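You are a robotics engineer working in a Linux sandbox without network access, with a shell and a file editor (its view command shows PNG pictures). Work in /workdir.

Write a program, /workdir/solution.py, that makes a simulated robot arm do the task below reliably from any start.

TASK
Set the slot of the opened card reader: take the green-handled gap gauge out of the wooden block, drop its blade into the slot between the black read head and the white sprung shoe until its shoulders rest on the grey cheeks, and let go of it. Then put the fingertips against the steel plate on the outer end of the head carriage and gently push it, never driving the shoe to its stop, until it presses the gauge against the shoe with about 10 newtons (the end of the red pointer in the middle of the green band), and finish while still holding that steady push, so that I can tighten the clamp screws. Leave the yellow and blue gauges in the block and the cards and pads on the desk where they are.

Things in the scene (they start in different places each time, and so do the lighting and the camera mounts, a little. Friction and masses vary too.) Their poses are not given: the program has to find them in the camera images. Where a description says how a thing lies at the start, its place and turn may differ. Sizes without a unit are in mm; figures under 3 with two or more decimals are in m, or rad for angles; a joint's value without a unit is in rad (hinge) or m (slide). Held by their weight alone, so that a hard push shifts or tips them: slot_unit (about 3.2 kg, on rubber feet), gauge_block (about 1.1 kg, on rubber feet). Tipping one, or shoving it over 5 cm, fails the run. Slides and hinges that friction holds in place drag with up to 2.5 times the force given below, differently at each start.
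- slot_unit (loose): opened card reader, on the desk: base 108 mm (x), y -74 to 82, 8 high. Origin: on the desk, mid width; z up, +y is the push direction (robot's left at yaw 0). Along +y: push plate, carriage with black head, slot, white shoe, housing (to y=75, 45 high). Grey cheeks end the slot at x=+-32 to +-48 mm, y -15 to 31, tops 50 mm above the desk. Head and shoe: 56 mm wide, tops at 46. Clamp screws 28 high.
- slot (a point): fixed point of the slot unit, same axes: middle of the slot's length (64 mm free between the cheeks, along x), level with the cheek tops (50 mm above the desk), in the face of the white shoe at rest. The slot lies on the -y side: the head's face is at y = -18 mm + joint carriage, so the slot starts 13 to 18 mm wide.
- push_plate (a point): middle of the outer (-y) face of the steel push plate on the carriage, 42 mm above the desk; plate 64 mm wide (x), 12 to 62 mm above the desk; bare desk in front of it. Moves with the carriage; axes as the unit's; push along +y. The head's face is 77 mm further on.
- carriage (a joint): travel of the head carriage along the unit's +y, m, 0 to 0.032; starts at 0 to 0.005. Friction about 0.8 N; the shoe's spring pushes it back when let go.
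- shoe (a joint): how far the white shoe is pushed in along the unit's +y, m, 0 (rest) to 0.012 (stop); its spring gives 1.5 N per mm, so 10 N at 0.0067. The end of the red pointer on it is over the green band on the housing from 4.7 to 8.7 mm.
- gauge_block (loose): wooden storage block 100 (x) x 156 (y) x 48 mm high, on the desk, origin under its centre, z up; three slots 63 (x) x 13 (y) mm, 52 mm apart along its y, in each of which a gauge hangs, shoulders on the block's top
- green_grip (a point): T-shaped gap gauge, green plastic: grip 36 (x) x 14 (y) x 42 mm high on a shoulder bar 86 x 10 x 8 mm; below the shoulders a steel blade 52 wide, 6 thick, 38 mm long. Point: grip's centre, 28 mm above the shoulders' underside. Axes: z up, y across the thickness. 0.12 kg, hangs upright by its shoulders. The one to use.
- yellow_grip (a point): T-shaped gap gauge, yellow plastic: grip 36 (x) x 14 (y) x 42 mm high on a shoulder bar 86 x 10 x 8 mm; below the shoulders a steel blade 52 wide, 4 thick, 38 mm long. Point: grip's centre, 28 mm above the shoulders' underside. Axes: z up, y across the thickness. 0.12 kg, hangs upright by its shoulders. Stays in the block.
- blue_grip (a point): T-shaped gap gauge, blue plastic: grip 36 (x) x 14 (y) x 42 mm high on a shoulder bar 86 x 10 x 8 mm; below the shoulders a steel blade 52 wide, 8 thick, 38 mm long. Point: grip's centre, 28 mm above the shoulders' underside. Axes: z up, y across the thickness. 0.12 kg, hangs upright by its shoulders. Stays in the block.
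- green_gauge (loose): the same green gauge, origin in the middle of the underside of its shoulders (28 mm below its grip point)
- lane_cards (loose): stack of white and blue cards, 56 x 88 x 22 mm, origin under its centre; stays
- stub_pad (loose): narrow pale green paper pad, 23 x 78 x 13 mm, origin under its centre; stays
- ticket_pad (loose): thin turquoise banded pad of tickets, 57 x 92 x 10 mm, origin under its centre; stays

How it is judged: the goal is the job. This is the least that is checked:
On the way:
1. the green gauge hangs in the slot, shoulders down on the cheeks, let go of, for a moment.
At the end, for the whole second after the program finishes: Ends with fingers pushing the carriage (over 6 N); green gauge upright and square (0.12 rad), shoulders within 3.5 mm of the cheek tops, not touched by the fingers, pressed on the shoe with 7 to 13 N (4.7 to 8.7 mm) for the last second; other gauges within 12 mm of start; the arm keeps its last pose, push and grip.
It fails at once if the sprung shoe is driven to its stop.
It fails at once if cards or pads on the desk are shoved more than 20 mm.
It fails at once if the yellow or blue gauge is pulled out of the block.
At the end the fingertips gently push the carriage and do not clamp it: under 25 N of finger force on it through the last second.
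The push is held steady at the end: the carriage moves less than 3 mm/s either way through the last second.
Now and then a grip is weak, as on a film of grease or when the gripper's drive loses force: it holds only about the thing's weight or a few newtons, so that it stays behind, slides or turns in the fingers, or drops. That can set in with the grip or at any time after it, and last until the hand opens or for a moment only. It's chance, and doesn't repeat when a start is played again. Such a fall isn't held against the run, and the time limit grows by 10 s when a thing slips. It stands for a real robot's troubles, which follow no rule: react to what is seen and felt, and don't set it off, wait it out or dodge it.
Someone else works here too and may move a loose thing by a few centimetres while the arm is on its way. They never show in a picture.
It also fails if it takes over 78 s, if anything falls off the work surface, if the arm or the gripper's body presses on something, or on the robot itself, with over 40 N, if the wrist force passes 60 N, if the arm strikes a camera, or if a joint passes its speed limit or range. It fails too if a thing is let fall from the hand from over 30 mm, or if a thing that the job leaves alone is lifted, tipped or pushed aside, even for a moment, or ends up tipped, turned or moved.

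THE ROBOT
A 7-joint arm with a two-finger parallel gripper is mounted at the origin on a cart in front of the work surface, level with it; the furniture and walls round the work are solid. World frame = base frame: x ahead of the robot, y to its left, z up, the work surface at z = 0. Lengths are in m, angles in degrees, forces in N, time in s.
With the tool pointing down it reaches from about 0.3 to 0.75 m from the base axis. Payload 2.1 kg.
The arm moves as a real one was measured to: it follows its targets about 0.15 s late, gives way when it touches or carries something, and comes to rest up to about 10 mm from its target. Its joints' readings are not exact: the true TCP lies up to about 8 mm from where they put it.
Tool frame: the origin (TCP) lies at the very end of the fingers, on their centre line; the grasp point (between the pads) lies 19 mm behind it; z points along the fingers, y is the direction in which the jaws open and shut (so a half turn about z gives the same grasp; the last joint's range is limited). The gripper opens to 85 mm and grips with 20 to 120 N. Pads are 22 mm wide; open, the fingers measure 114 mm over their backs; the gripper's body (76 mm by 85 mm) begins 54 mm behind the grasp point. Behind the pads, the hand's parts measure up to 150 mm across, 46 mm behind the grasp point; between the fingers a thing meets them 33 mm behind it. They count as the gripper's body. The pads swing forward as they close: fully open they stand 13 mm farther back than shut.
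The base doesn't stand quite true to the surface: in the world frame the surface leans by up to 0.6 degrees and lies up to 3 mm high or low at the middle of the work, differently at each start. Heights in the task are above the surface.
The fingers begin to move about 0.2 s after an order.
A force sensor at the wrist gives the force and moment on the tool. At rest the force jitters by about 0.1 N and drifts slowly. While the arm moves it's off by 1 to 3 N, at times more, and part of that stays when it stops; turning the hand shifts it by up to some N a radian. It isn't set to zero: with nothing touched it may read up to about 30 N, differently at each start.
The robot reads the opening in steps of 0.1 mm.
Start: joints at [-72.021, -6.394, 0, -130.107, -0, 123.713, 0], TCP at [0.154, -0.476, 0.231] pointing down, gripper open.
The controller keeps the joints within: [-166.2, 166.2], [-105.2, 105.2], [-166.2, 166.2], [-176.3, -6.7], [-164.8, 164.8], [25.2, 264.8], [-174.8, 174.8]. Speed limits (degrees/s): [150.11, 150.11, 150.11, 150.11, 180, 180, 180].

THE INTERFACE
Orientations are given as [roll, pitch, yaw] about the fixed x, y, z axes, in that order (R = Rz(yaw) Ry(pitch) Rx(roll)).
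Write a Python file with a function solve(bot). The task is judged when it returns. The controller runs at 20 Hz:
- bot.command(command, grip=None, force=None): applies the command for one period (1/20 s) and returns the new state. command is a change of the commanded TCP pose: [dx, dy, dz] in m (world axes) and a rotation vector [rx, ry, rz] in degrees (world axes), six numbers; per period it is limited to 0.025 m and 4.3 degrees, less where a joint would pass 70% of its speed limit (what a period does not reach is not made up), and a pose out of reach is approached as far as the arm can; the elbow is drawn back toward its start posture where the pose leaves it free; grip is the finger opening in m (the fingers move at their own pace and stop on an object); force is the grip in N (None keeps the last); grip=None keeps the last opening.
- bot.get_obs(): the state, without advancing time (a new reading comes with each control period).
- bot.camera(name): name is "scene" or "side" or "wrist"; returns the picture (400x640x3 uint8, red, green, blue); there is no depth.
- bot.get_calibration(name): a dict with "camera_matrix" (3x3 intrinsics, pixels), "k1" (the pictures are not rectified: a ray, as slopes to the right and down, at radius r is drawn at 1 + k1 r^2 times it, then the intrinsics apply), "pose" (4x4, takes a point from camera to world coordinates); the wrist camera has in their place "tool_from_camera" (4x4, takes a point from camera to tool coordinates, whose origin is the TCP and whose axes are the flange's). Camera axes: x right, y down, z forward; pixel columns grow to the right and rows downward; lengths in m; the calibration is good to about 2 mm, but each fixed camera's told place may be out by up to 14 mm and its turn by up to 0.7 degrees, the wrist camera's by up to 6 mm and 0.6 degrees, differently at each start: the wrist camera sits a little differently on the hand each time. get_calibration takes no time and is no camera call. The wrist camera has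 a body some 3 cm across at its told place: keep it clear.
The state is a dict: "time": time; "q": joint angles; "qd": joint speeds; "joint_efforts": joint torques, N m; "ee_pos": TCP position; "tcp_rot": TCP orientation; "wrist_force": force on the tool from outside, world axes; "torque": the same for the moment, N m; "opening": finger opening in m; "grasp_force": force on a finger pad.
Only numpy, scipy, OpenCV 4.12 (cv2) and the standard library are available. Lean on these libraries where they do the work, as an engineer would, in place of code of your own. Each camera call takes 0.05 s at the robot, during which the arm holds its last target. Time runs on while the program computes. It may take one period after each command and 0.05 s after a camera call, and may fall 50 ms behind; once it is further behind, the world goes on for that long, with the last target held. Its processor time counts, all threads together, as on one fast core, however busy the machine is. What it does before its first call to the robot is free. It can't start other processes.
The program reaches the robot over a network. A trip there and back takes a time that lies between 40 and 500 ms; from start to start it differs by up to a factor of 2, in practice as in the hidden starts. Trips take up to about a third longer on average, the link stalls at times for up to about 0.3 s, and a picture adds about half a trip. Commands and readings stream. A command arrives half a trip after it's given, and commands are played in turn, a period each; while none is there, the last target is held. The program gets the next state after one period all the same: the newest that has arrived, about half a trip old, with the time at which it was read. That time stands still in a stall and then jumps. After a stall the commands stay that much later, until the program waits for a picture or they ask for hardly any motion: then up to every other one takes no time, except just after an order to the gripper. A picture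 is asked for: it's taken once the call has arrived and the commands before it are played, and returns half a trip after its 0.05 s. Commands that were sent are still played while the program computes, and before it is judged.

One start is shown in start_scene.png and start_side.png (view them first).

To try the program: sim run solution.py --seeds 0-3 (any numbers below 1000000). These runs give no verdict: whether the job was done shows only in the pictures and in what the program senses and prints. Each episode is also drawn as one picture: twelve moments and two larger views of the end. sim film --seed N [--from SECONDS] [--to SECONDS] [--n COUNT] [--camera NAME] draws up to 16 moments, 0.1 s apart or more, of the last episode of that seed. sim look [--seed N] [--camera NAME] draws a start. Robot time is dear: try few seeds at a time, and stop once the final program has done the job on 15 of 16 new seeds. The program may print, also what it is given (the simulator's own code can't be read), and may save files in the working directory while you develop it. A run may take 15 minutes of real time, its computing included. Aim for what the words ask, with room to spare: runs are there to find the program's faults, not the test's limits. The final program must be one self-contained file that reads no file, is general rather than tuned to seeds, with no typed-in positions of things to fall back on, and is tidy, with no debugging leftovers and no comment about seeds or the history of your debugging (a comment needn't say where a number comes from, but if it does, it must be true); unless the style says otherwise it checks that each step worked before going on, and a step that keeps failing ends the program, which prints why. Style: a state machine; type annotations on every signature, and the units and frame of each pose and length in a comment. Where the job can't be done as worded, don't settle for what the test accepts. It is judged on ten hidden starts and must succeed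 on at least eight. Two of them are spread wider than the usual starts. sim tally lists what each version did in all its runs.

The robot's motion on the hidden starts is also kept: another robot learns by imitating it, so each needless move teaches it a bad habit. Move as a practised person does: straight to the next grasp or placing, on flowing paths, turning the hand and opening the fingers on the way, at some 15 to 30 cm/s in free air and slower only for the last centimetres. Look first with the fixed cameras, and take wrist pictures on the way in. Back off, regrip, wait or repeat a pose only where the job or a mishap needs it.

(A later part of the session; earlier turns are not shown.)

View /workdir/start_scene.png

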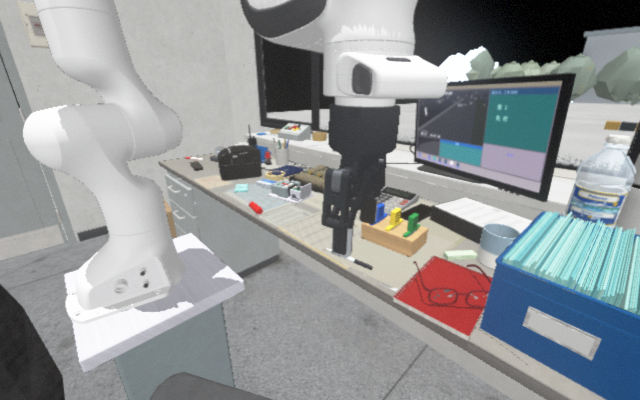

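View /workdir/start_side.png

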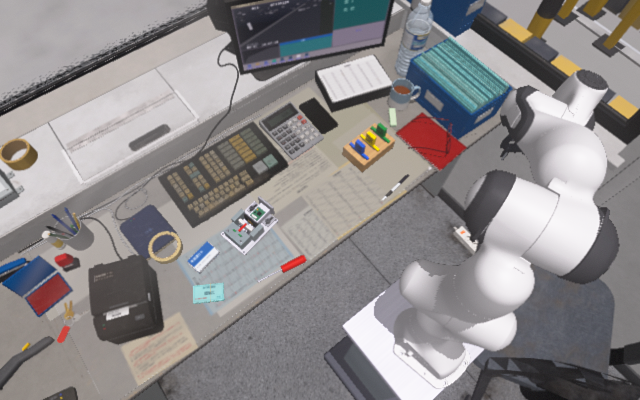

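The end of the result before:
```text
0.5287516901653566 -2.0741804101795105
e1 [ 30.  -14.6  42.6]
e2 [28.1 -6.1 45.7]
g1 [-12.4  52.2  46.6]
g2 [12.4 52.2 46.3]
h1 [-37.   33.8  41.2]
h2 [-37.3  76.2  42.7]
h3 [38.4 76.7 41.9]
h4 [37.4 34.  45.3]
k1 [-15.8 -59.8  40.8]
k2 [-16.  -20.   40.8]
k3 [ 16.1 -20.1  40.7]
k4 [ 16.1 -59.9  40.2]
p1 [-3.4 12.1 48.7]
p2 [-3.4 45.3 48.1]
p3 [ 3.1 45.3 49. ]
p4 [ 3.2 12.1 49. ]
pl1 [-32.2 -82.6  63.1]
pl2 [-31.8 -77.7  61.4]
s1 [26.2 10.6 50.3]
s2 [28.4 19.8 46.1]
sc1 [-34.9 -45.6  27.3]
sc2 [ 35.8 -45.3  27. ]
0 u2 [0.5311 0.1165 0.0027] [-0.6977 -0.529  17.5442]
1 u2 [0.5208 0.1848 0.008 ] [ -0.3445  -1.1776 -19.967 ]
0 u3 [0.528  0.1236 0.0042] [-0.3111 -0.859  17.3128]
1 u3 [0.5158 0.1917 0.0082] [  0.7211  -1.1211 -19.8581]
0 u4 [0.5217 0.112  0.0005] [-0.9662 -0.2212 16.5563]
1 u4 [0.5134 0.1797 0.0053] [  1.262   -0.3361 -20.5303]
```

```bash
cd /workdir; cat > p1_vision.py <<'E'
"""Set the slot of the opened card reader with the green gap gauge.

Conventions, unless a comment says otherwise: lengths in m, angles in rad, forces in N,
times in s. A `Pose` is a 4x4 matrix taking points from a thing's frame to the world
frame (the robot's base frame).
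"""
from __future__ import annotations

import itertools
from dataclasses import dataclass
from enum import Enum, auto
from typing import Any, Callable, Optional, Sequence

import cv2
import numpy as np
from scipy.interpolate import BPoly, CubicHermiteSpline
from scipy.optimize import least_squares
from scipy.spatial.transform import Rotation

cv2.setNumThreads(1)

Array = np.ndarray
Pose = np.ndarray
MM = 1e-3
UP = np.array([0.0, 0.0, 1.0])  # world frame


# ---------------------------------------------------------------- geometry

def make_pose(position: Sequence[float] = (0, 0, 0), rpy: Sequence[float] = (0, 0, 0)) -> Pose:
    """Pose from a position (m) and roll, pitch, yaw (rad), both in the parent frame."""
    pose = np.eye(4)
    pose[:3, :3] = Rotation.from_euler("xyz", rpy).as_matrix()
    pose[:3, 3] = position
    return pose


def nudged(pose: Pose, step: Array) -> Pose:
    """`pose` moved by a shift (m) and a rotation vector (rad) given in its own frame."""
    move = np.eye(4)
    move[:3, :3] = cv2.Rodrigues(np.ascontiguousarray(step[3:6]))[0]
    move[:3, 3] = step[:3]
    return pose @ move


def apply(pose: Pose, points: Any) -> Array:
    """Points (m) taken from the pose's own frame to its parent frame."""
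    return np.asarray(points) @ pose[:3, :3].T + pose[:3, 3]


def inverse(pose: Pose) -> Pose:
    return np.linalg.inv(pose)


def yaw_of(pose: Pose) -> float:
    """Heading (rad) of the pose's x axis in the parent frame."""
    return float(np.arctan2(pose[1, 0], pose[0, 0]))


def lean_of(pose: Pose) -> float:
    """Angle (rad) between the pose's z axis and the parent's."""
    return float(np.arccos(np.clip(pose[2, 2], -1, 1)))


def wrap(angle: float, period: float = 2 * np.pi) -> float:
    return (angle + period / 2) % period - period / 2


# ---------------------------------------------------------------- models of the things

class Cue(Enum):
    """What marks a box's outline in a picture."""
    GREEN = auto()
    RED = auto()
    DARK = auto()
    GREY = auto()  # any step in brightness
    NONE = auto()  # the box only hides others


FIXED, CARRIAGE, SHOE = 0, 1, 2  # which joint, if any, carries a box along the model's +y
Span = tuple[float, float]
Box = tuple[Span, Span, Span, Cue, int]  # x, y, z extents (mm, model frame), cue, joint


class Model:
    """A thing made of boxes, with sample points along the boxes' edges (m, model frame)."""

    def __init__(self, boxes: Sequence[Box], spacing: float = 3 * MM) -> None:
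        self.extent = np.array([box[:3] for box in boxes], float) * MM
        self.joint = np.array([box[4] for box in boxes])
        self.corners = np.array([list(itertools.product(*spans)) for spans in self.extent])
        self.box_cue = np.array([box[3].value for box in boxes])
        axes, rows = np.eye(3), [np.empty((0, 13))]
        for index, spans in enumerate(self.extent):
            for along, i, j in itertools.product(range(3), (0, 1), (0, 1)):
                count = int((spans[along, 1] - spans[along, 0]) / spacing)
                if boxes[index][3] is Cue.NONE or count == 0:
                    continue
                a, b = (along + 1) % 3, (along + 2) % 3
                points = np.empty((count, 3))
                points[:, along] = np.linspace(*spans[along], count + 2)[1:-1]
                points[:, a], points[:, b] = spans[a, i], spans[b, j]
                common = np.r_[axes[along], axes[a] * (2 * i - 1), axes[b] * (2 * j - 1), index]
                rows.append(np.c_[points, np.tile(common, (count, 1))])
        table = np.vstack(rows)
        self.points, self.tangent, self.face_a, self.face_b = np.split(table[:, :12], 4, axis=1)
        self.box = table[:, 12].astype(int)

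    def offsets(self, joints: Sequence[float]) -> Array:
        """Each box's shift (m, model frame) at the given carriage and shoe travels (m)."""
        return np.outer(np.array([0.0, *joints])[self.joint], (0, 1, 0))

    def hides(self, eye: Array, points: Array, joints: Sequence[float] = (0, 0)) -> Array:
        """Whether a box lies between `eye` and each point (all m, model frame)."""
        extent = self.extent + self.offsets(joints)[:, :, None]
        rays = (points - eye + 1e-9)[:, None, :]
        low, high = (extent[:, :, 0] - eye) / rays, (extent[:, :, 1] - eye) / rays
        enter, leave = np.minimum(low, high).max(2), np.maximum(low, high).min(2)
        return ((enter < np.minimum(leave, 0.995) - 1e-6) & (leave > 0)).any(1)


# Gauge frame: origin in the middle of the shoulders' underside, y across the thickness.
GAUGE = Model([((-18, 18), (-7, 7), (7, 49), Cue.GREEN, FIXED),
               ((-43, 43), (-5, 5), (0, 8), Cue.GREEN, FIXED),
               ((-26, 26), (-3, 3), (-38, 0), Cue.NONE, FIXED)])
GAUGE_TOP = 49 * MM  # gauge frame, z
BLADE_LENGTH = 38 * MM
BLADE_THICKNESS = 6 * MM
GRIP_THICKNESS = 14 * MM
GRIP_WIDTH = 36 * MM
BLOCK_HEIGHT = 48 * MM  # above the desk
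GAUGE_PITCH = 52 * MM  # between the block's slots

# Reader frame: origin on the desk, +y the push direction; both joints at zero.
READER = Model([((-54, 54), (-74, 82), (2, 8), Cue.GREY, FIXED),  # base
                ((-48, -32), (-15, 31), (8, 50), Cue.GREY, FIXED),  # cheeks
                ((32, 48), (-15, 31), (8, 50), Cue.GREY, FIXED),
                ((-37, 37), (34, 75), (8, 45), Cue.GREY, FIXED),  # housing
                ((-18, -7), (50, 54), (45.3, 45.6), Cue.GREEN, FIXED),  # green bands
                ((7, 18), (50, 54), (45.3, 45.6), Cue.GREEN, FIXED),
                ((-28, 28), (10, 20), (12, 46), Cue.NONE, SHOE),  # shoe
                ((-3, 3), (12, 45.3), (47, 49), Cue.RED, SHOE),  # pointer
                ((-28, 28), (-16, -8), (12, 46), Cue.DARK, CARRIAGE),  # head
                ((-16, 16), (-62, -22), (39.5, 40.6), Cue.GREEN, CARRIAGE),  # circuit board
                ((-21, 21), (-79, -16), (12, 39), Cue.NONE, CARRIAGE),  # carriage body
                ((-47, 47), (-74, -38), (12, 20), Cue.NONE, CARRIAGE),  # its wings
                ((-32, 32), (-85, -79), (12, 62), Cue.NONE, CARRIAGE)])  # push plate
POINTER_CENTRE = np.array([0, 28.6, 49]) * MM  # reader frame, shoe at rest
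CHEEK_HEIGHT = 50 * MM  # reader frame, z
SHOE_FACE = 10 * MM  # reader frame, y, at rest
HEAD_FACE = -8 * MM  # reader frame, y, at zero carriage travel
PLATE_FACE = -85 * MM  # reader frame, y, at zero carriage travel
FREE_TRAVEL = SHOE_FACE - HEAD_FACE - BLADE_THICKNESS  # carriage travel until the shoe gives


def finger_model(opening: float, pads_only: bool = False) -> Model:
    """The hand in the tool frame at an opening (m): its rubber pads, or its rough bulk."""
    inner, tip = opening / 2 / MM, -13 * (opening / 0.0854) ** 2  # mm, tool frame
    boxes: list[Box] = []
    for side in (-1, 1):
        def across(start: float, stop: float) -> Span:
            return tuple(sorted((side * (inner + start), side * (inner + stop))))
        if pads_only:
            boxes.append(((-11, 11), across(0, 1.2), (tip - 37.5, tip), Cue.DARK, FIXED))
        else:
            boxes.append(((-12, 12), across(-0.5, 9), (tip - 38, tip + 1), Cue.NONE, FIXED))
            boxes.append(((-14, 14), across(5, 17), (tip - 38, tip - 8), Cue.NONE, FIXED))
            boxes.append(((-20, 20), across(1, 60), (-90, tip - 30), Cue.NONE, FIXED))
    return Model(boxes, 2 * MM)


# ---------------------------------------------------------------- vision

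class Picture:
    """An image with the pose (world frame) of the camera that took it."""

    def __init__(self, image: Array, calibration: dict[str, Any], camera: Pose) -> None:
        self.image = cv2.GaussianBlur(image, (3, 3), 0.6)
        self.hsv = cv2.cvtColor(self.image, cv2.COLOR_RGB2HSV)
        self.matrix = np.asarray(calibration["camera_matrix"], float)
        self.k1 = float(calibration["k1"])
        self.camera = camera
        self.obstacles: list[tuple[Model, Pose]] = []  # things that may hide what is looked for

    def project(self, points: Array) -> Array:
        """Pixels of points (m, world frame)."""
        local = (points - self.camera[:3, 3]) @ self.camera[:3, :3]
        slope = local[..., :2] / np.maximum(local[..., 2:], 0.01)
        radius2 = np.minimum((slope * slope).sum(-1, keepdims=True), 2.0)
        return slope * (1 + self.k1 * radius2) * self.matrix.diagonal()[:2] + self.matrix[:2, 2]

    def locate(self, pixel: Array, height: float) -> Array:
        """The point (m, world frame) at a given height that is seen at a pixel."""
        slope = cv2.undistortPoints(np.array([[pixel]], float), self.matrix,
                                    np.array([self.k1, 0, 0, 0]))[0, 0]
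        ray = self.camera[:3, :3] @ np.r_[slope, 1]
        return self.camera[:3, 3] + ray * (height - self.camera[2, 3]) / ray[2]

    def area_at(self, point: Array) -> float:
        """Area (m^2) that one pixel covers at a point (m, world frame)."""
        return float(((point - self.camera[:3, 3]) @ self.camera[:3, 2] / self.matrix[0, 0]) ** 2)

    def contains(self, pixels: Array, margin: float = 0) -> Array:
        size = np.array(self.image.shape[1::-1]) - 1
        return ((pixels >= margin) & (pixels <= size - margin)).all(-1)

    def hidden(self, points: Array) -> Array:
        """Whether an obstacle hides each point (m, world frame)."""
        hidden = np.zeros(len(points), bool)
        for model, pose in self.obstacles:
            back = inverse(pose)
            hidden |= model.hides(apply(back, self.camera[:3, 3]), apply(back, points))
        return hidden

    def mask(self, colour: str) -> Array:
        ranges = {"green": [((52, 70, 22), (88, 255, 255))],
                  "gauge": [((52, 120, 22), (78, 255, 255))],
                  "yellow": [((21, 170, 50), (34, 255, 255))],
                  "blue": [((102, 150, 35), (122, 255, 255))],
                  "red": [((0, 110, 40), (7, 255, 255)), ((171, 110, 40), (180, 255, 255))]}
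        return np.bitwise_or.reduce([cv2.inRange(self.hsv, *bounds) for bounds in ranges[colour]])

    def blobs(self, colour: str, height: float, areas: Span) -> list[tuple[Array, Array]]:
        """Patches of a colour within the arm's reach, taken to lie at a height (m, world
        frame), with an area in a range (mm^2): their centres (m, world frame) and pixels."""
        count, labels, stats, centres = cv2.connectedComponentsWithStats(self.mask(colour))
        found = []
        for label in np.flatnonzero(stats[1:count, cv2.CC_STAT_AREA] >= 6) + 1:
            left, top, width, rows, area = stats[label]
            point = self.locate(centres[label], height)
            if (areas[0] < area * self.area_at(point) / MM ** 2 < areas[1]
                    and point[0] > 0.2 and np.hypot(*point[:2]) < 0.9):
                inside = np.argwhere(labels[top:top + rows, left:left + width] == label)
                found.append((point, inside[:, ::-1] + (left, top)))
        return found


@dataclass
class Fit:
    """A model's pose as seen in a picture."""
    pose: Pose  # world frame
    joints: Array  # carriage and shoe travel, m
    support: Array  # per box: the share of its visible outline found in the picture


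def visible_edges(picture: Picture, model: Model, pose: Pose, joints: Array) -> tuple[Array, ...]:
    """Indices, pixels and outward image normals of the edge samples that should show."""
    points = model.points + model.offsets(joints)[model.box]
    eye = apply(inverse(pose), picture.camera[:3, 3])
    front_a = ((eye - points) * model.face_a).sum(1) > 0
    front_b = ((eye - points) * model.face_b).sum(1) > 0
    crease = front_a & front_b & (model.box_cue[model.box] == Cue.GREY.value)
    index = np.flatnonzero((front_a != front_b) | crease)
    outside = points[index] + (model.face_a + model.face_b)[index] * 0.3 * MM
    clear = ~model.hides(eye, outside, joints) & ~picture.hidden(apply(pose, outside))
    if model is GAUGE:  # no green outline shows in front of more green
        clear &= ~model.hides(eye, eye + (outside - eye) * 2)
    index, outside = index[clear], outside[clear]
    pixels = picture.project(apply(pose, points[index]))
    along = picture.project(apply(pose, points[index] + model.tangent[index] * MM)) - pixels
    normals = along[:, ::-1] * (1, -1) / (np.linalg.norm(along, axis=1, keepdims=True) + 1e-9)
    outward = ((picture.project(apply(pose, outside)) - pixels) * normals).sum(1, keepdims=True)
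    keep = picture.contains(pixels, 5)
    return index[keep], pixels[keep], (normals * np.sign(outward))[keep]


def search_edges(picture: Picture, pixels: Array, normals: Array, cues: Array,
                 reach: int) -> tuple[Array, Array]:
    """Distance (pixels) along each normal to the edge that fits its cue, and whether found."""
    steps = np.arange(-reach - 3, reach + 4)
    grid = pixels[:, None] + normals[:, None] * steps[:, None]
    sideways = (normals[:, ::-1] * (1, -1))[:, None]
    rgb = np.mean([cv2.remap(picture.image, (grid + k * sideways).astype(np.float32), None,
                             cv2.INTER_LINEAR, borderMode=cv2.BORDER_REPLICATE)
                   for k in (-1, 0, 1)], axis=0)
    red, green, blue = np.moveaxis(rgb, 2, 0)
    light = np.log(rgb.mean(2) + 10)
    inside = np.select(
        [cues[:, None] == cue.value for cue in (Cue.GREEN, Cue.RED, Cue.DARK)],
        [np.clip((green - np.maximum(red, 0.9 * blue)) / (green + 12), 0.08, 0.4) * 2,
         np.clip((red - np.maximum(green, blue)) / (red + 12), 0.1, 0.6), -light / 2], light)
    drop = inside[:, :-2] - inside[:, 2:]
    grey = cues == Cue.GREY.value
    drop[grey] = np.minimum(np.abs(drop[grey]), 0.3) * 1.5
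    rows = np.arange(len(pixels))
    best = (drop[:, 2:-2] * (1 - 0.5 * (steps[3:-3] / reach) ** 2)).argmax(1) + 2
    found = drop[rows, best] > 0.14
    # The cue tells which edge it is; the plain colour gradient places it without bias.
    gradient = np.linalg.norm(rgb[:, 2:] - rgb[:, :-2], axis=2)
    best += gradient[rows[:, None], best[:, None] + (-1, 0, 1)].argmax(1) - 1
    before, peak, after = (gradient[rows, best + k] for k in (-1, 0, 1))
    fraction = np.clip(0.5 * (after - before) / np.maximum(2 * peak - before - after, 1e-3), -1, 1)
    return steps[1:-1][best] + fraction, found


def fit_model(picture: Picture, model: Model, guess: Pose, spread: Sequence[float],
              joints: Sequence[float] = (0, 0), reaches: Sequence[int] = (9, 4, 2)) -> Fit:
    """Pull a model's outline onto a picture's edges. `spread` is how far off the guess may
    be: x, y, z (mm), turns about them (degrees), both in the model frame, then the two
    joints (mm); zero holds a value. `reaches` are the search distances (pixels) in turn."""
    scale = np.array(spread) * np.r_[[MM] * 3, [np.pi / 180] * 3, [MM] * 2]
    free = np.flatnonzero(scale)

    def unpack(values: Array) -> tuple[Pose, Array]:
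        step = np.zeros(8)
        step[free] = values * scale[free]
        return nudged(guess, step), joints + step[6:]

    values, support = np.zeros(len(free)), np.zeros(len(model.extent))
    for reach in reaches:
        index, pixels, normals = visible_edges(picture, model, *unpack(values))
        if len(index) < 10:
            break
        boxes = model.box[index]
        cues = model.box_cue[boxes]
        distance, found = search_edges(picture, pixels, normals, cues, reach)
        targets = pixels + normals * distance[:, None]
        weight = found * np.where(cues == Cue.GREY.value, 0.5 if reach < 6 else 0.0, 1.0)
        tolerance = 0.3 * reach  # pixels

        def misses(trial: Array) -> Array:
            pose, travel = unpack(trial)
            points = apply(pose, model.points[index] + model.offsets(travel)[boxes])
            return ((picture.project(points) - targets) * normals).sum(1)

        def residuals(trial: Array) -> Array:
            miss = misses(trial) / tolerance
            return np.r_[weight * miss / (1 + miss ** 2) ** 0.4, trial]

        values = least_squares(residuals, values, max_nfev=5, ftol=1e-2).x
        good = found & (np.abs(misses(values)) < 1.5)
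        support = (np.bincount(boxes, good, len(support))
                   / np.maximum(np.bincount(boxes, minlength=len(support)), 4))
    return Fit(*unpack(values), support)


def spot_gauge_in_block(picture: Picture) -> Optional[Pose]:
    """Rough pose of the green gauge from afar: one of three coloured grips in a row."""
    height = BLOCK_HEIGHT + 22 * MM  # of a gauge's coloured part's middle, world frame
    centres = [[point for point, _ in picture.blobs(colour, height, (350, 4000))]
               for colour in ("gauge", "yellow", "blue")]
    best, least = None, 30 * MM
    for trio in itertools.product(*centres):
        for first, middle, last in itertools.permutations(trio):
            row = last - first
            misfit = (abs(np.linalg.norm(row) - 2 * GAUGE_PITCH)
                      + np.linalg.norm(middle - (first + last) / 2))
            if misfit < least:
                yaw = wrap(np.arctan2(-row[0], row[1]), np.pi)
                best, least = make_pose((*trio[0][:2], BLOCK_HEIGHT), (0, 0, yaw)), misfit
    return best


def spot_gauge(picture: Picture, stances: Sequence[Pose]) -> Optional[Pose]:
    """Rough pose of the green gauge: whichever of the `stances` (poses whose x and y are
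    left open) best covers a green patch when slid over it."""
    best, most = None, 0.5
    for centre, pixels in picture.blobs("gauge", stances[0][2, 3] + 15 * MM, (450, 9000)):
        shrink = min(1.0, 20 / np.sqrt(len(pixels)))
        middle = pixels.mean(0)
        seen = np.zeros((96, 96), np.uint8)
        seen[tuple(np.clip((pixels - middle) * shrink + 48.5, 0, 95).astype(int).T[::-1])] = 1
        for stance in stances:
            pose = stance.copy()
            bulk = apply(pose, (0, 0, 22 * MM))  # the green part's middle, world frame
            pose[:2, 3] += picture.locate(middle, bulk[2])[:2] - bulk[:2]
            drawn = np.zeros_like(seen)
            for box in picture.project(apply(pose, GAUGE.corners[:2])):
                outline = cv2.convexHull((((box - middle) * shrink + 48) * 16).astype(np.int32))
                cv2.fillConvexPoly(drawn, outline, 1, shift=4)
            overlap = cv2.countNonZero(drawn & seen) / cv2.countNonZero(drawn | seen)
            if overlap > most:
                best, most = pose, overlap
    return best


def spot_reader(picture: Picture, yaws: Array) -> Optional[Pose]:
    """Rough pose of the reader from its red pointer, green circuit board and green bands,
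    trying the given headings (rad, world frame)."""
    board = [(x, y, 40) for x in (-13, 13) for y in (-56, -48, -40, -32, -24)]
    bands = [(x, 52, 45) for x in (-15, -10, 10, 15)]
    plain = [(x, y, 42) for x in (-26, 26) for y in (-56, -40, -24, 15)] + [(0, -72, 40), (0, 64, 45)]
    pointer = [(0, y, 49) for y in (16, 24, 33, 41)]
    probes = np.array(board + bands + plain + pointer) * MM - POINTER_CENTRE * (1, 1, 0)
    wanted = np.array([1] * len(board + bands) + [0] * len(plain) + [2] * len(pointer))
    labels = picture.mask("green") // 255 + picture.mask("red") // 255 * 2
    slides = np.arange(-12, 5, 2)[:, None, None] * (0, MM, 0)  # the pointer's root may be hidden
    turns = Rotation.from_euler("z", yaws[:, None]).as_matrix()
    layouts = np.einsum("aij,spj->aspi", turns, probes + slides)
    best, most = None, 0.68
    for centre, _ in picture.blobs("red", POINTER_CENTRE[2], (40, 450)):
        pixels = picture.project(layouts + centre * (1, 1, 0))
        column, row = np.moveaxis(np.rint(pixels * picture.contains(pixels)[..., None]).astype(int), -1, 0)
        score = cv2.blur((labels[row, column] == wanted).mean(2), (1, 3))
        turn, slide = np.unravel_index(score.argmax(), score.shape)
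        if score.max() > most:
            origin = centre + turns[turn] @ (slides[slide, 0] - POINTER_CENTRE)
            best, most = make_pose(origin, (0, 0, yaws[turn])), score.max()
    return best


def calibrate_mount(image: Array, calibration: dict[str, Any], opening: float) -> Pose:
    """The wrist camera's pose in the tool frame, corrected by where it sees the open pads."""
    told = np.asarray(calibration["tool_from_camera"], float)
    picture, pads = Picture(image, calibration, told), finger_model(opening, pads_only=True)
    fit = fit_model(picture, pads, np.eye(4), (5, 5, 5, 0, 0, 0, 0, 0), reaches=(22, 12, 6, 3, 2))
    return inverse(fit.pose) @ told if fit.support.min() > 0.5 else told
E
cat > dbg.py <<'E'
import pickle,glob,time
from p1_vision import *
np.set_printoptions(precision=2,suppress=True,linewidth=170)
def tool(o): return make_pose(o['ee_pos'],np.radians(o['tcp_rot']))
def draw(pic,items,s=2):
    im=cv2.resize((255*(pic.image[...,::-1]/255.)**.7).astype(np.uint8),None,fx=s,fy=s,interpolation=cv2.INTER_CUBIC)
    for m,pose,j in items:
        if pose is None: continue
        _,px,_=visible_edges(pic,m,pose,np.array(j))
        for p in px: cv2.circle(im,tuple(np.rint((p+.5)*s-.5).astype(int)),1,(255,0,255),-1)
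    return im
def show(p): return None if p is None else (p[:3,3]*1e3,Rotation.from_matrix(p[:3,:3]).as_euler('xyz',degrees=True))
def sheet(L,n,f):
    L=L+[L[0]*0]*(-len(L)%n);cv2.imwrite(f,np.vstack([np.hstack(L[i:i+n]) for i in range(0,len(L),n)]))
E
cat > t1.py <<'E'
from dbg import *
L=[]
for f in sorted(glob.glob('d/g_*')):
    o,cal,im=pickle.load(open(f,'rb'));t=time.process_time()
    M=calibrate_mount(im['wrist'],cal['wrist'],o['opening']);t1=time.process_time()
    p=Picture(im['side'],cal['side'],cal['side']['pose']);g=spot_gauge_in_block(p);r=spot_reader(p,np.radians(np.arange(-180,180,4)))
    print((M-cal['wrist']['tool_from_camera'])[:3,3]*1e3,M[:3,3]*1e3,show(g),show(r),'%.3f %.3f'%(t1-t,time.process_time()-t1))
    L.append(draw(Picture(im['wrist'],cal['wrist'],M),[(finger_model(o['opening'],True),np.eye(4),(0,0))])[540:,:1000])
sheet(L,2,'a.png');L=[]
for f in sorted(glob.glob('d/s_*')):
    cal,pics,log=pickle.load(open(f,'rb'));M=calibrate_mount(pics[0][4],cal['wrist'],.0854)
    for n,tag,a,b,im in pics:
        if tag not in('b1','b2','u1','u2','u3','u4'):continue
        t=time.process_time();p=Picture(im,cal['wrist'],tool(b)@M);p.obstacles=[(finger_model(b['opening']),tool(b))]
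        if tag[0]=='b':
            g=spot_gauge(p,[make_pose((0,0,.048),(0,0,y)) for y in np.radians(np.arange(-90,90,6))]);m=GAUGE;F=fit_model(p,m,g,(8,8,6,1,1,8,0,0))
        else:
            g=spot_reader(p,np.radians(np.arange(-60,60,2)));m=READER;F=fit_model(p,m,g,(8,8,6,1,1,5,3,0),(.0025,0))
        print(tag,'%.3f'%(time.process_time()-t),show(g),show(F.pose),F.joints*1e3,F.support)
        L.append(draw(p,[(m,F.pose,F.joints)])[100:750,100:1000])
sheet(L[:6],2,'b.png');sheet(L[6:],2,'c.png')
E
python3 t1.py
```

```text
[-0.16  1.09  4.16] [ -81.8   -16.94 -138.86] (array([ 538.15, -248.19,   48.  ]), array([0.  , 0.  , 8.81])) (array([493.44,  -2.03,  -0.  ]), array([0., 0., 0.])) 0.050 0.051
[-3.03 -3.09  2.72] [ -84.67  -21.12 -140.3 ] (array([ 585.79, -268.18,   48.  ]), array([ 0.  ,  0.  , -7.09])) (array([513.7 , 111.93,  -0.  ]), array([ 0.,  0., 16.])) 0.043 0.045
[-4.88  1.57  0.69] [ -86.52  -16.47 -142.33] (array([ 628.36, -308.18,   48.  ]), array([0. , 0. , 5.5])) (array([549.24, 190.83,  -0.  ]), array([  0.,   0., -20.])) 0.037 0.035
[-3.82  2.88  3.83] [ -85.46  -15.15 -139.2 ] (array([ 477.34, -158.12,   48.  ]), array([ 0.  ,  0.  , -0.32])) (array([494.84, 193.13,  -0.  ]), array([  0.,   0., -20.])) 0.040 0.037
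[ 3.53  2.22 -1.43] [ -78.1   -15.82 -144.45] (array([ 582.18, -170.82,   48.  ]), array([ 0.  ,  0.  , -9.57])) (array([563.02,  27.73,  -0.  ]), array([ 0.,  0., 16.])) 0.042 0.038
[-0.65  2.75  6.03] [ -82.29  -15.28 -136.99] (array([ 621.95, -242.2 ,   48.  ]), array([ 0. ,  0. , 23.5])) (array([517.12, 117.46,  -0.  ]), array([ 0.,  0., -8.])) 0.043 0.043
[ 0.06  1.04 -2.92] [ -81.57  -16.99 -145.94] None (array([512.32, 234.66,  -0.  ]), array([  0.,   0., -16.])) 0.044 0.039
[-0.94 -0.75  2.95] [ -82.57  -18.78 -140.07] None (array([498.03,  76.32,  -0.  ]), array([  0.,   0., -16.])) 0.036 0.037
Traceback (most recent call last):
  File "/workdir/t1.py", line 16, in <module>
    g=spot_gauge(p,[make_pose((0,0,.048),(0,0,y)) for y in np.radians(np.arange(-90,90,6))]);m=GAUGE;F=fit_model(p,m,g,(8,8,6,1,1,8,0,0))
                                                                                                       ~~~~~~~~~^^^^^^^^^^^^^^^^^^^^^^^^^
  File "/workdir/p1_vision.py", line 311, in fit_model
    index, pixels, normals = visible_edges(picture, model, *unpack(values))
                                                            ~~~~~~^^^^^^^^
  File "/workdir/p1_vision.py", line 307, in unpack
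    return nudged(guess, step), joints + step[6:]
           ~~~~~~^^^^^^^^^^^^^
  File "/workdir/p1_vision.py", line 43, in nudged
    return pose @ move
           ~~~~~^~~~~~
ValueError: matmul: Input operand 0 does not have enough dimensions (has 0, gufunc core with signature (n?,k),(k,m?)->(n?,m?) requires 1)
```

```bash
cd /workdir; python3 - <<'E'
from dbg import *
for f in sorted(glob.glob('d/g_*'))[5:]:
    o,cal,im=pickle.load(open(f,'rb'));p=Picture(im['side'],cal['side'],cal['side']['pose'])
    for c in ('gauge','yellow','blue','green'):
        print(c,[((q[:2]*1e3).round(),len(px),np.median(p.hsv[px[:,1],px[:,0]],0)) for q,px in p.blobs(c,.07,(150,14000)) if c!='yellow' or q[1]<0])
for f in sorted(glob.glob('d/s_*')):
    cal,pics,log=pickle.load(open(f,'rb'))
    for n,tag,a,b,im in pics:
        if tag not in('b1','b2','u1','u2'):continue
        p=Picture(im,cal['wrist'],tool(b)@cal['wrist']['tool_from_camera'])
        for c in ('gauge','green'):print(tag,c,[((q[:2]*1e3).round(),len(px),np.median(p.hsv[px[:,1],px[:,0]],0)) for q,px in p.blobs(c,.07,(30,14000))])
E
```

View /workdir/a.png

```text
gauge [(array([ 622., -242.]), 128, array([ 70. , 188.5, 111.5]))]
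yellow [(array([ 580., -146.]), 157, array([ 25., 244., 181.]))]
blue [(array([ 601., -194.]), 117, array([110., 209., 125.])), (array([743., 464.]), 851, array([114., 160.,  94.])), (array([667., 443.]), 97, array([114., 161.,  93.])), (array([526., 392.]), 161, array([107., 197., 225.]))]
green [(array([ 622., -243.]), 143, array([ 69., 185., 117.])), (array([500.,  81.]), 58, array([ 79. , 106. , 150.5]))]
gauge [(array([ 621., -377.]), 31, array([ 66., 163., 164.])), (array([ 575., -352.]), 14, array([ 63.5, 142.5, 156.5]))]
yellow [(array([ 604., -317.]), 79, array([ 27., 211., 210.])), (array([ 630., -300.]), 19, array([ 26., 218., 190.]))]
blue [(array([ 464., -687.]), 291, array([107., 161., 102.])), (array([ 451., -622.]), 12, array([108. , 152.5,  79.5])), (array([ 620., -272.]), 25, array([110., 185., 211.])), (array([527., 422.]), 149, array([107., 181., 208.]))]
green [(array([ 442., -722.]), 16, array([ 88.,  71., 143.])), (array([ 611., -364.]), 110, array([ 62., 121., 121.])), (array([487., 202.]), 58, array([ 74. ,  93.5, 146.5]))]
gauge [(array([ 547., -346.]), 33, array([ 67., 160., 184.]))]
yellow [(array([ 529., -298.]), 47, array([ 27., 233., 224.])), (array([ 538., -263.]), 21, array([ 26., 213., 214.])), (array([ 485., -283.]), 26, array([ 26. , 215.5, 217. ]))]
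blue [(array([ 558., -645.]), 48, array([107., 156., 111.])), (array([ 414., -744.]), 21, array([107., 155., 117.])), (array([ 434., -648.]), 25, array([107., 155., 108.])), (array([ 511., -246.]), 26, array([112., 176., 222.])), (array([738., 457.]), 674, array([113., 161.,  86.])), (array([669., 497.]), 61, array([113., 153.,  87.])), (array([652., 442.]), 87, array([113., 160.,  86.])), (array([540., 402.]), 172, array([107., 195., 207.]))]
green [(array([ 546., -345.]), 52, array([ 65., 135., 176.])), (array([ 552., -311.]), 23, array([ 59., 124., 137.])), (array([ 510., -327.]), 30, array([ 58. , 113. , 118.5])), (array([475.,  46.]), 49, array([ 77.,  97., 121.]))]
b1 gauge [(array([ 568., -269.]), 449, array([ 56., 129.,  80.])), (array([ 613., -279.]), 1143, array([ 56., 136.,  80.]))]
b1 green [(array([ 568., -269.]), 450, array([ 56., 129.,  80.])), (array([ 613., -279.]), 1143, array([ 56., 136.,  80.]))]
b2 gauge [(array([ 598., -273.]), 3660, array([ 63., 156.,  77.]))]
b2 green [(array([ 598., -273.]), 3689, array([ 63., 156.,  77.]))]
u1 gauge []
u1 green [(array([450., 319.]), 298, array([ 84.,  74., 128.])), (array([499., 158.]), 106, array([ 65. , 120.5,  73. ])), (array([533.,  78.]), 1419, array([ 71., 106., 114.])), (array([520., 164.]), 76, array([ 64. , 123.5,  76. ]))]
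u2 gauge [(array([495., 157.]), 137, array([ 65., 145.,  84.]))]
u2 green [(array([495., 158.]), 179, array([ 65., 142.,  82.])), (array([528.,  81.]), 2708, array([ 72., 113., 123.])), (array([516., 164.]), 160, array([ 65. , 148. ,  81.5]))]
b1 gauge [(array([ 500., -179.]), 2299, array([ 68., 186.,  61.]))]
b1 green [(array([ 499., -178.]), 2384, array([ 68., 186.,  61.]))]
b2 gauge [(array([ 502., -177.]), 4395, array([ 68., 186.,  64.]))]
b2 green [(array([ 502., -177.]), 4553, array([ 68., 185.,  64.]))]
u1 gauge [(array([521., 236.]), 78, array([ 68., 172., 116.])), (array([497., 148.]), 640, array([ 75., 127.,  44.])), (array([543., 229.]), 71, array([ 68., 178., 114.]))]
u1 green [(array([454., 338.]), 2568, array([ 88.,  73., 170.])), (array([468., 377.]), 3070, array([ 88.,  72., 169.])), (array([521., 237.]), 108, array([ 68. , 165.5, 110.5])), (array([499., 149.]), 1342, array([ 74., 121.,  44.])), (array([543., 229.]), 104, array([ 68. , 159.5, 105. ]))]
u2 gauge [(array([518., 239.]), 164, array([ 68., 182.,  64.])), (array([489., 154.]), 719, array([ 74., 125.,  48.])), (array([505., 159.]), 138, array([ 75., 127.,  47.])), (array([504., 149.]), 131, array([ 75., 125.,  47.])), (array([540., 231.]), 159, array([ 68., 183., 122.]))]
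u2 green [(array([457., 325.]), 1018, array([ 87.,  76., 172.])), (array([453., 334.]), 3378, array([ 88.,  71., 182.])), (array([464., 359.]), 1676, array([ 88.,  72., 180.])), (array([475., 355.]), 387, array([ 87.,  76., 172.])), (array([518., 239.]), 198, array([ 68. , 178.5,  63. ])), (array([496., 155.]), 2550, array([ 74., 119.,  48.])), (array([540., 231.]), 187, array([ 68., 179., 120.]))]
```

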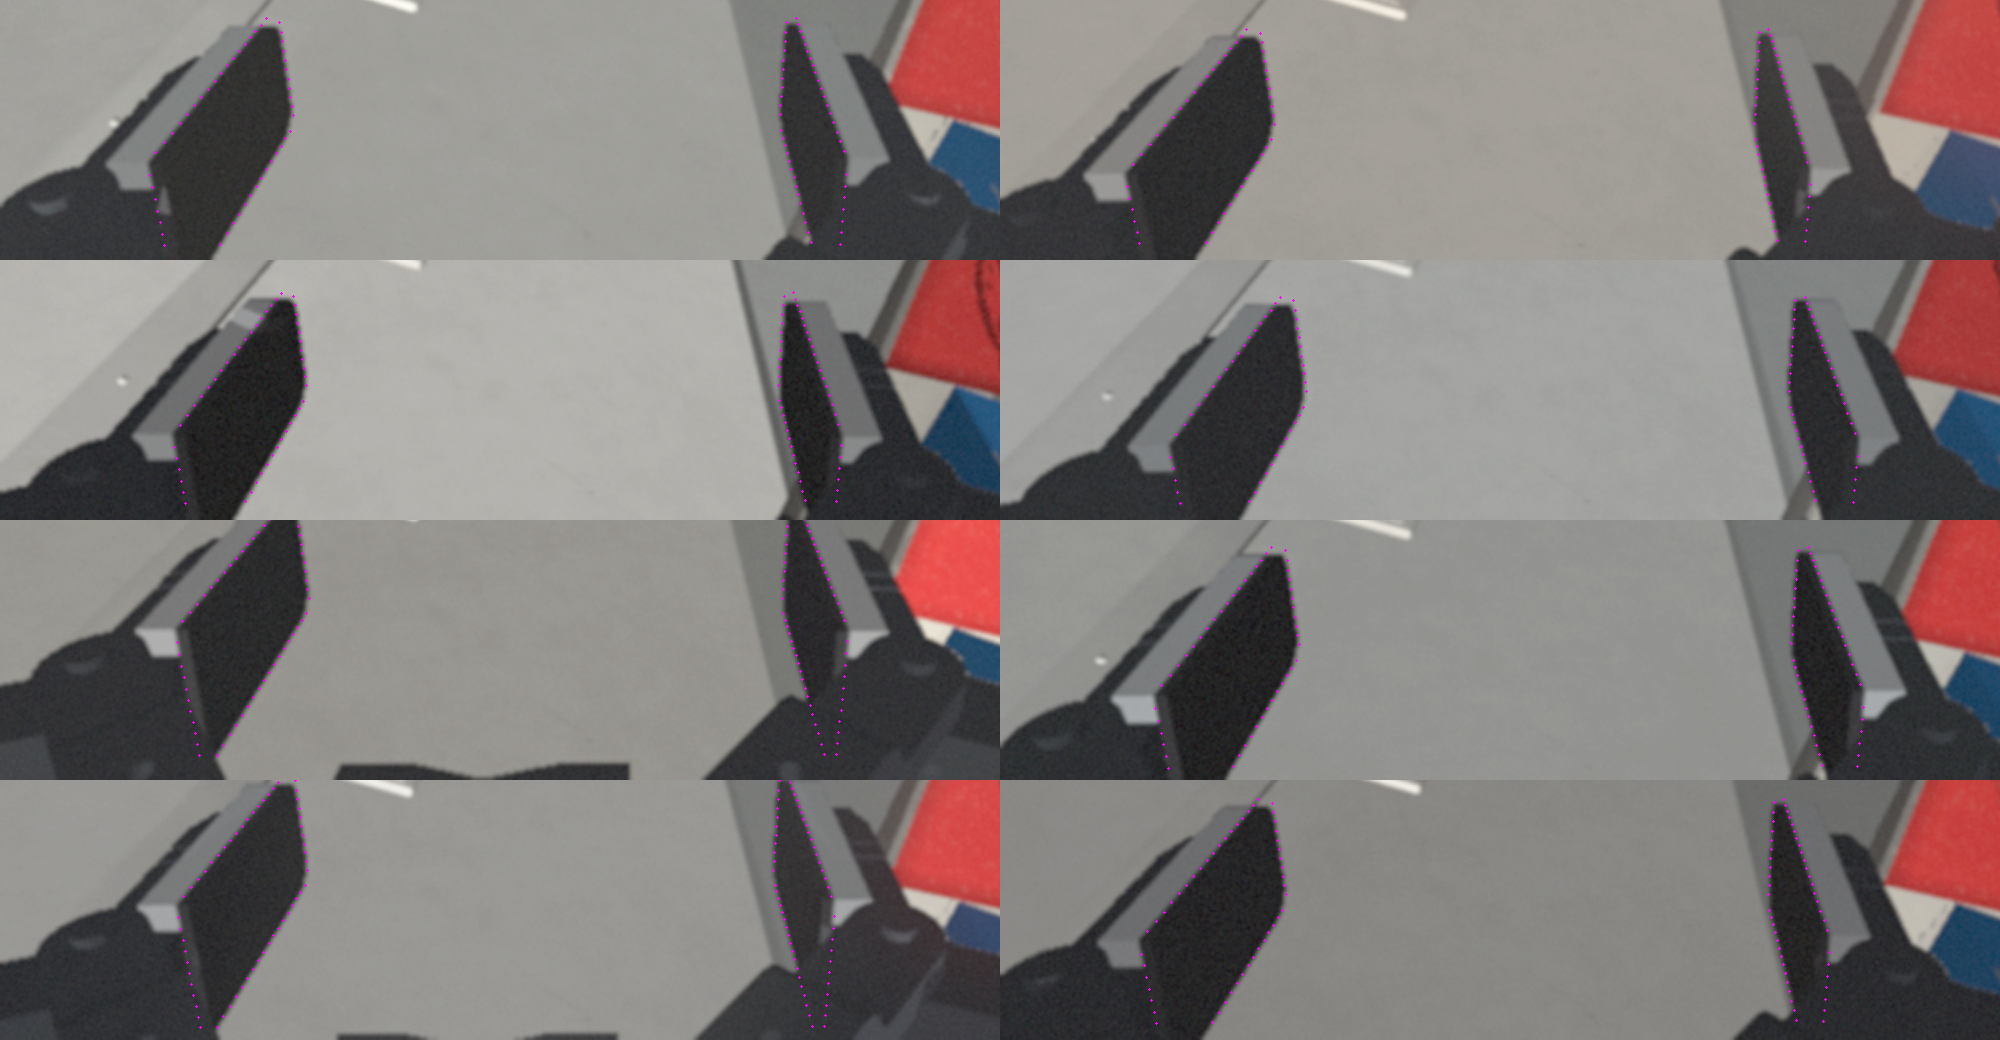

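```bash
cd /workdir; python3 - <<'E'
s=open('p1_vision.py').read()
a=s.index('        ranges = {"green"');b=s.index('        return np.bitwise_or')
s=s[:a]+'''        ranges = {"green": [((44, 65, 20), (86, 255, 255))],
                  "yellow": [((23, 140, 45), (36, 255, 255))],
                  "blue": [((100, 100, 30), (125, 255, 255))],
                  "red": [((0, 95, 35), (8, 255, 255)), ((168, 95, 35), (180, 255, 255))]}
'''+s[b:]
s=s.replace('"gauge"','"green"').replace('across(0, 1.2), (tip - 37.5, tip)','across(0, 1.8), (tip - 37, tip - 0.8)')
open('p1_vision.py','w').write(s)
E
python3 t1.py
```

View /workdir/b.png

```text
[-1.    0.94  3.35] [ -82.63  -17.09 -139.68] (array([ 537.  , -247.49,   48.  ]), array([0.  , 0.  , 8.53])) (array([493.58,  -2.56,  -0.  ]), array([0., 0., 0.])) 0.058 0.064
[-3.93 -3.31  1.78] [ -85.57  -21.34 -141.24] (array([ 584.8 , -267.09,   48.  ]), array([ 0. ,  0. , -9.1])) (array([513.73, 111.23,  -0.  ]), array([ 0.,  0., 16.])) 0.059 0.055
[-5.83  1.43 -0.1 ] [ -87.46  -16.61 -143.12] (array([ 626.91, -308.13,   48.  ]), array([0. , 0. , 4.7])) (array([550.94, 189.15,  -0.  ]), array([  0.,   0., -16.])) 0.056 0.049
[-4.73  2.7   3.  ] [ -86.36  -15.33 -140.02] (array([ 476.18, -157.46,   48.  ]), array([0.  , 0.  , 0.86])) (array([494.78, 193.57,  -0.  ]), array([  0.,   0., -20.])) 0.059 0.047
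[ 2.74  2.12 -2.2 ] [ -78.9   -15.92 -145.22] (array([ 582.76, -170.82,   48.  ]), array([  0.  ,   0.  , -10.61])) (array([564.81,  30.17,  -0.  ]), array([ 0.,  0., 20.])) 0.049 0.051
[-1.54  2.59  5.21] [ -83.18  -15.44 -137.82] (array([ 621.4 , -242.46,   48.  ]), array([ 0.  ,  0.  , 23.26])) (array([517.13, 116.77,  -0.  ]), array([ 0.,  0., -8.])) 0.045 0.038
[-0.74  0.81 -3.91] [ -82.37  -17.22 -146.93] (array([ 609.79, -363.04,   48.  ]), array([0.  , 0.  , 0.91])) (array([510.29, 235.32,  -0.  ]), array([  0.,   0., -20.])) 0.041 0.030
[-1.79 -0.98  1.86] [ -83.42  -19.01 -141.16] (array([ 536.54, -331.38,   48.  ]), array([ 0.  ,  0.  , 17.74])) (array([498.1 ,  76.92,  -0.  ]), array([  0.,   0., -16.])) 0.037 0.036
b1 0.063 (array([ 592.69, -270.81,   48.  ]), array([  0.,   0., -12.])) (array([ 597.49, -271.55,   48.26]), array([-1.39,  0.58, -9.43])) [0. 0.] [1. 1. 0.]
b2 0.071 (array([ 593.72, -269.24,   48.  ]), array([  0.,   0., -12.])) (array([ 599.64, -269.91,   45.58]), array([-0.83,  0.49, -9.25])) [0. 0.] [1.   0.88 0.  ]
u1 0.080 (array([526.73, 117.87,  -0.  ]), array([ 0.,  0., 18.])) (array([527.13, 117.09,   1.22]), array([-0.03, -0.6 , 17.55])) [1.89 0.  ] [0.91 0.94 0.86 0.8  0.75 1.   0.   1.   0.9  1.   0.   0.   0.  ]
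u2 0.079 (array([526.07, 119.46,  -0.  ]), array([ 0.,  0., 18.])) (array([526.08, 118.95,   1.78]), array([-0.03, -0.58, 17.74])) [1.69 0.  ] [0.64 0.84 0.83 0.63 0.5  0.5  0.   1.   1.   1.   0.   0.   0.  ]
u3 0.075 (array([525.7 , 119.84,   0.  ]), array([ 0.,  0., 18.])) (array([525.5 , 119.27,   2.26]), array([-0.12, -0.29, 17.6 ])) [1.95 0.  ] [0.84 0.81 0.79 0.48 0.5  0.62 0.   0.96 1.   0.85 0.   0.   0.  ]
u4 0.085 (array([525.52, 115.98,  -0.  ]), array([ 0.,  0., 16.])) (array([525.72, 115.27,   0.88]), array([ 0.12,  0.29, 16.44])) [1.9 0. ] [0.75 0.84 0.84 0.7  0.38 0.25 0.   1.   1.   1.   0.   0.   0.  ]
b1 0.058 (array([ 493.36, -180.6 ,   48.  ]), array([0., 0., 0.])) (array([ 497.97, -180.14,   48.44]), array([-0.78,  0.6 ,  0.06])) [0. 0.] [0.97 0.88 0.  ]
b2 0.061 (array([ 495.51, -178.99,   48.  ]), array([0., 0., 0.])) (array([ 496.73, -177.76,   50.84]), array([-1.46,  0.48, -0.1 ])) [0. 0.] [0.93 1.   0.  ]
u1 0.076 (array([517.65, 181.78,  -0.  ]), array([  0.,   0., -18.])) (array([516.23, 181.8 ,   4.2 ]), array([ -0.07,  -1.11, -19.94])) [-0.16  0.  ] [0.8  0.94 0.49 0.59 0.88 1.   0.   1.   0.96 1.   0.   0.   0.  ]
u2 0.070 (array([517.92, 184.12,  -0.  ]), array([  0.,   0., -18.])) (array([515.31, 184.48,   5.48]), array([  0.26,  -1.  , -19.69])) [-0.1  0. ] [0.58 0.93 0.58 0.5  0.5  0.5  0.   0.92 1.   1.   0.   0.   0.  ]
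u3 0.075 (array([518.48, 191.63,  -0.  ]), array([  0.,   0., -20.])) (array([516.14, 185.42,   6.22]), array([  0.62,  -1.36, -19.82])) [0.54 0.  ] [0.84 0.81 0.44 0.46 0.5  0.62 0.   1.   1.   0.85 0.   0.   0.  ]
u4 0.077 (array([513.94, 184.56,  -0.  ]), array([  0.,   0., -20.])) (array([514.8 , 185.11,   3.97]), array([  0.76,  -0.33, -20.13])) [-0.5  0. ] [0.88 0.58 0.71 0.77 0.12 0.12 0.   1.   0.98 1.   0.   0.   0.  ]
```

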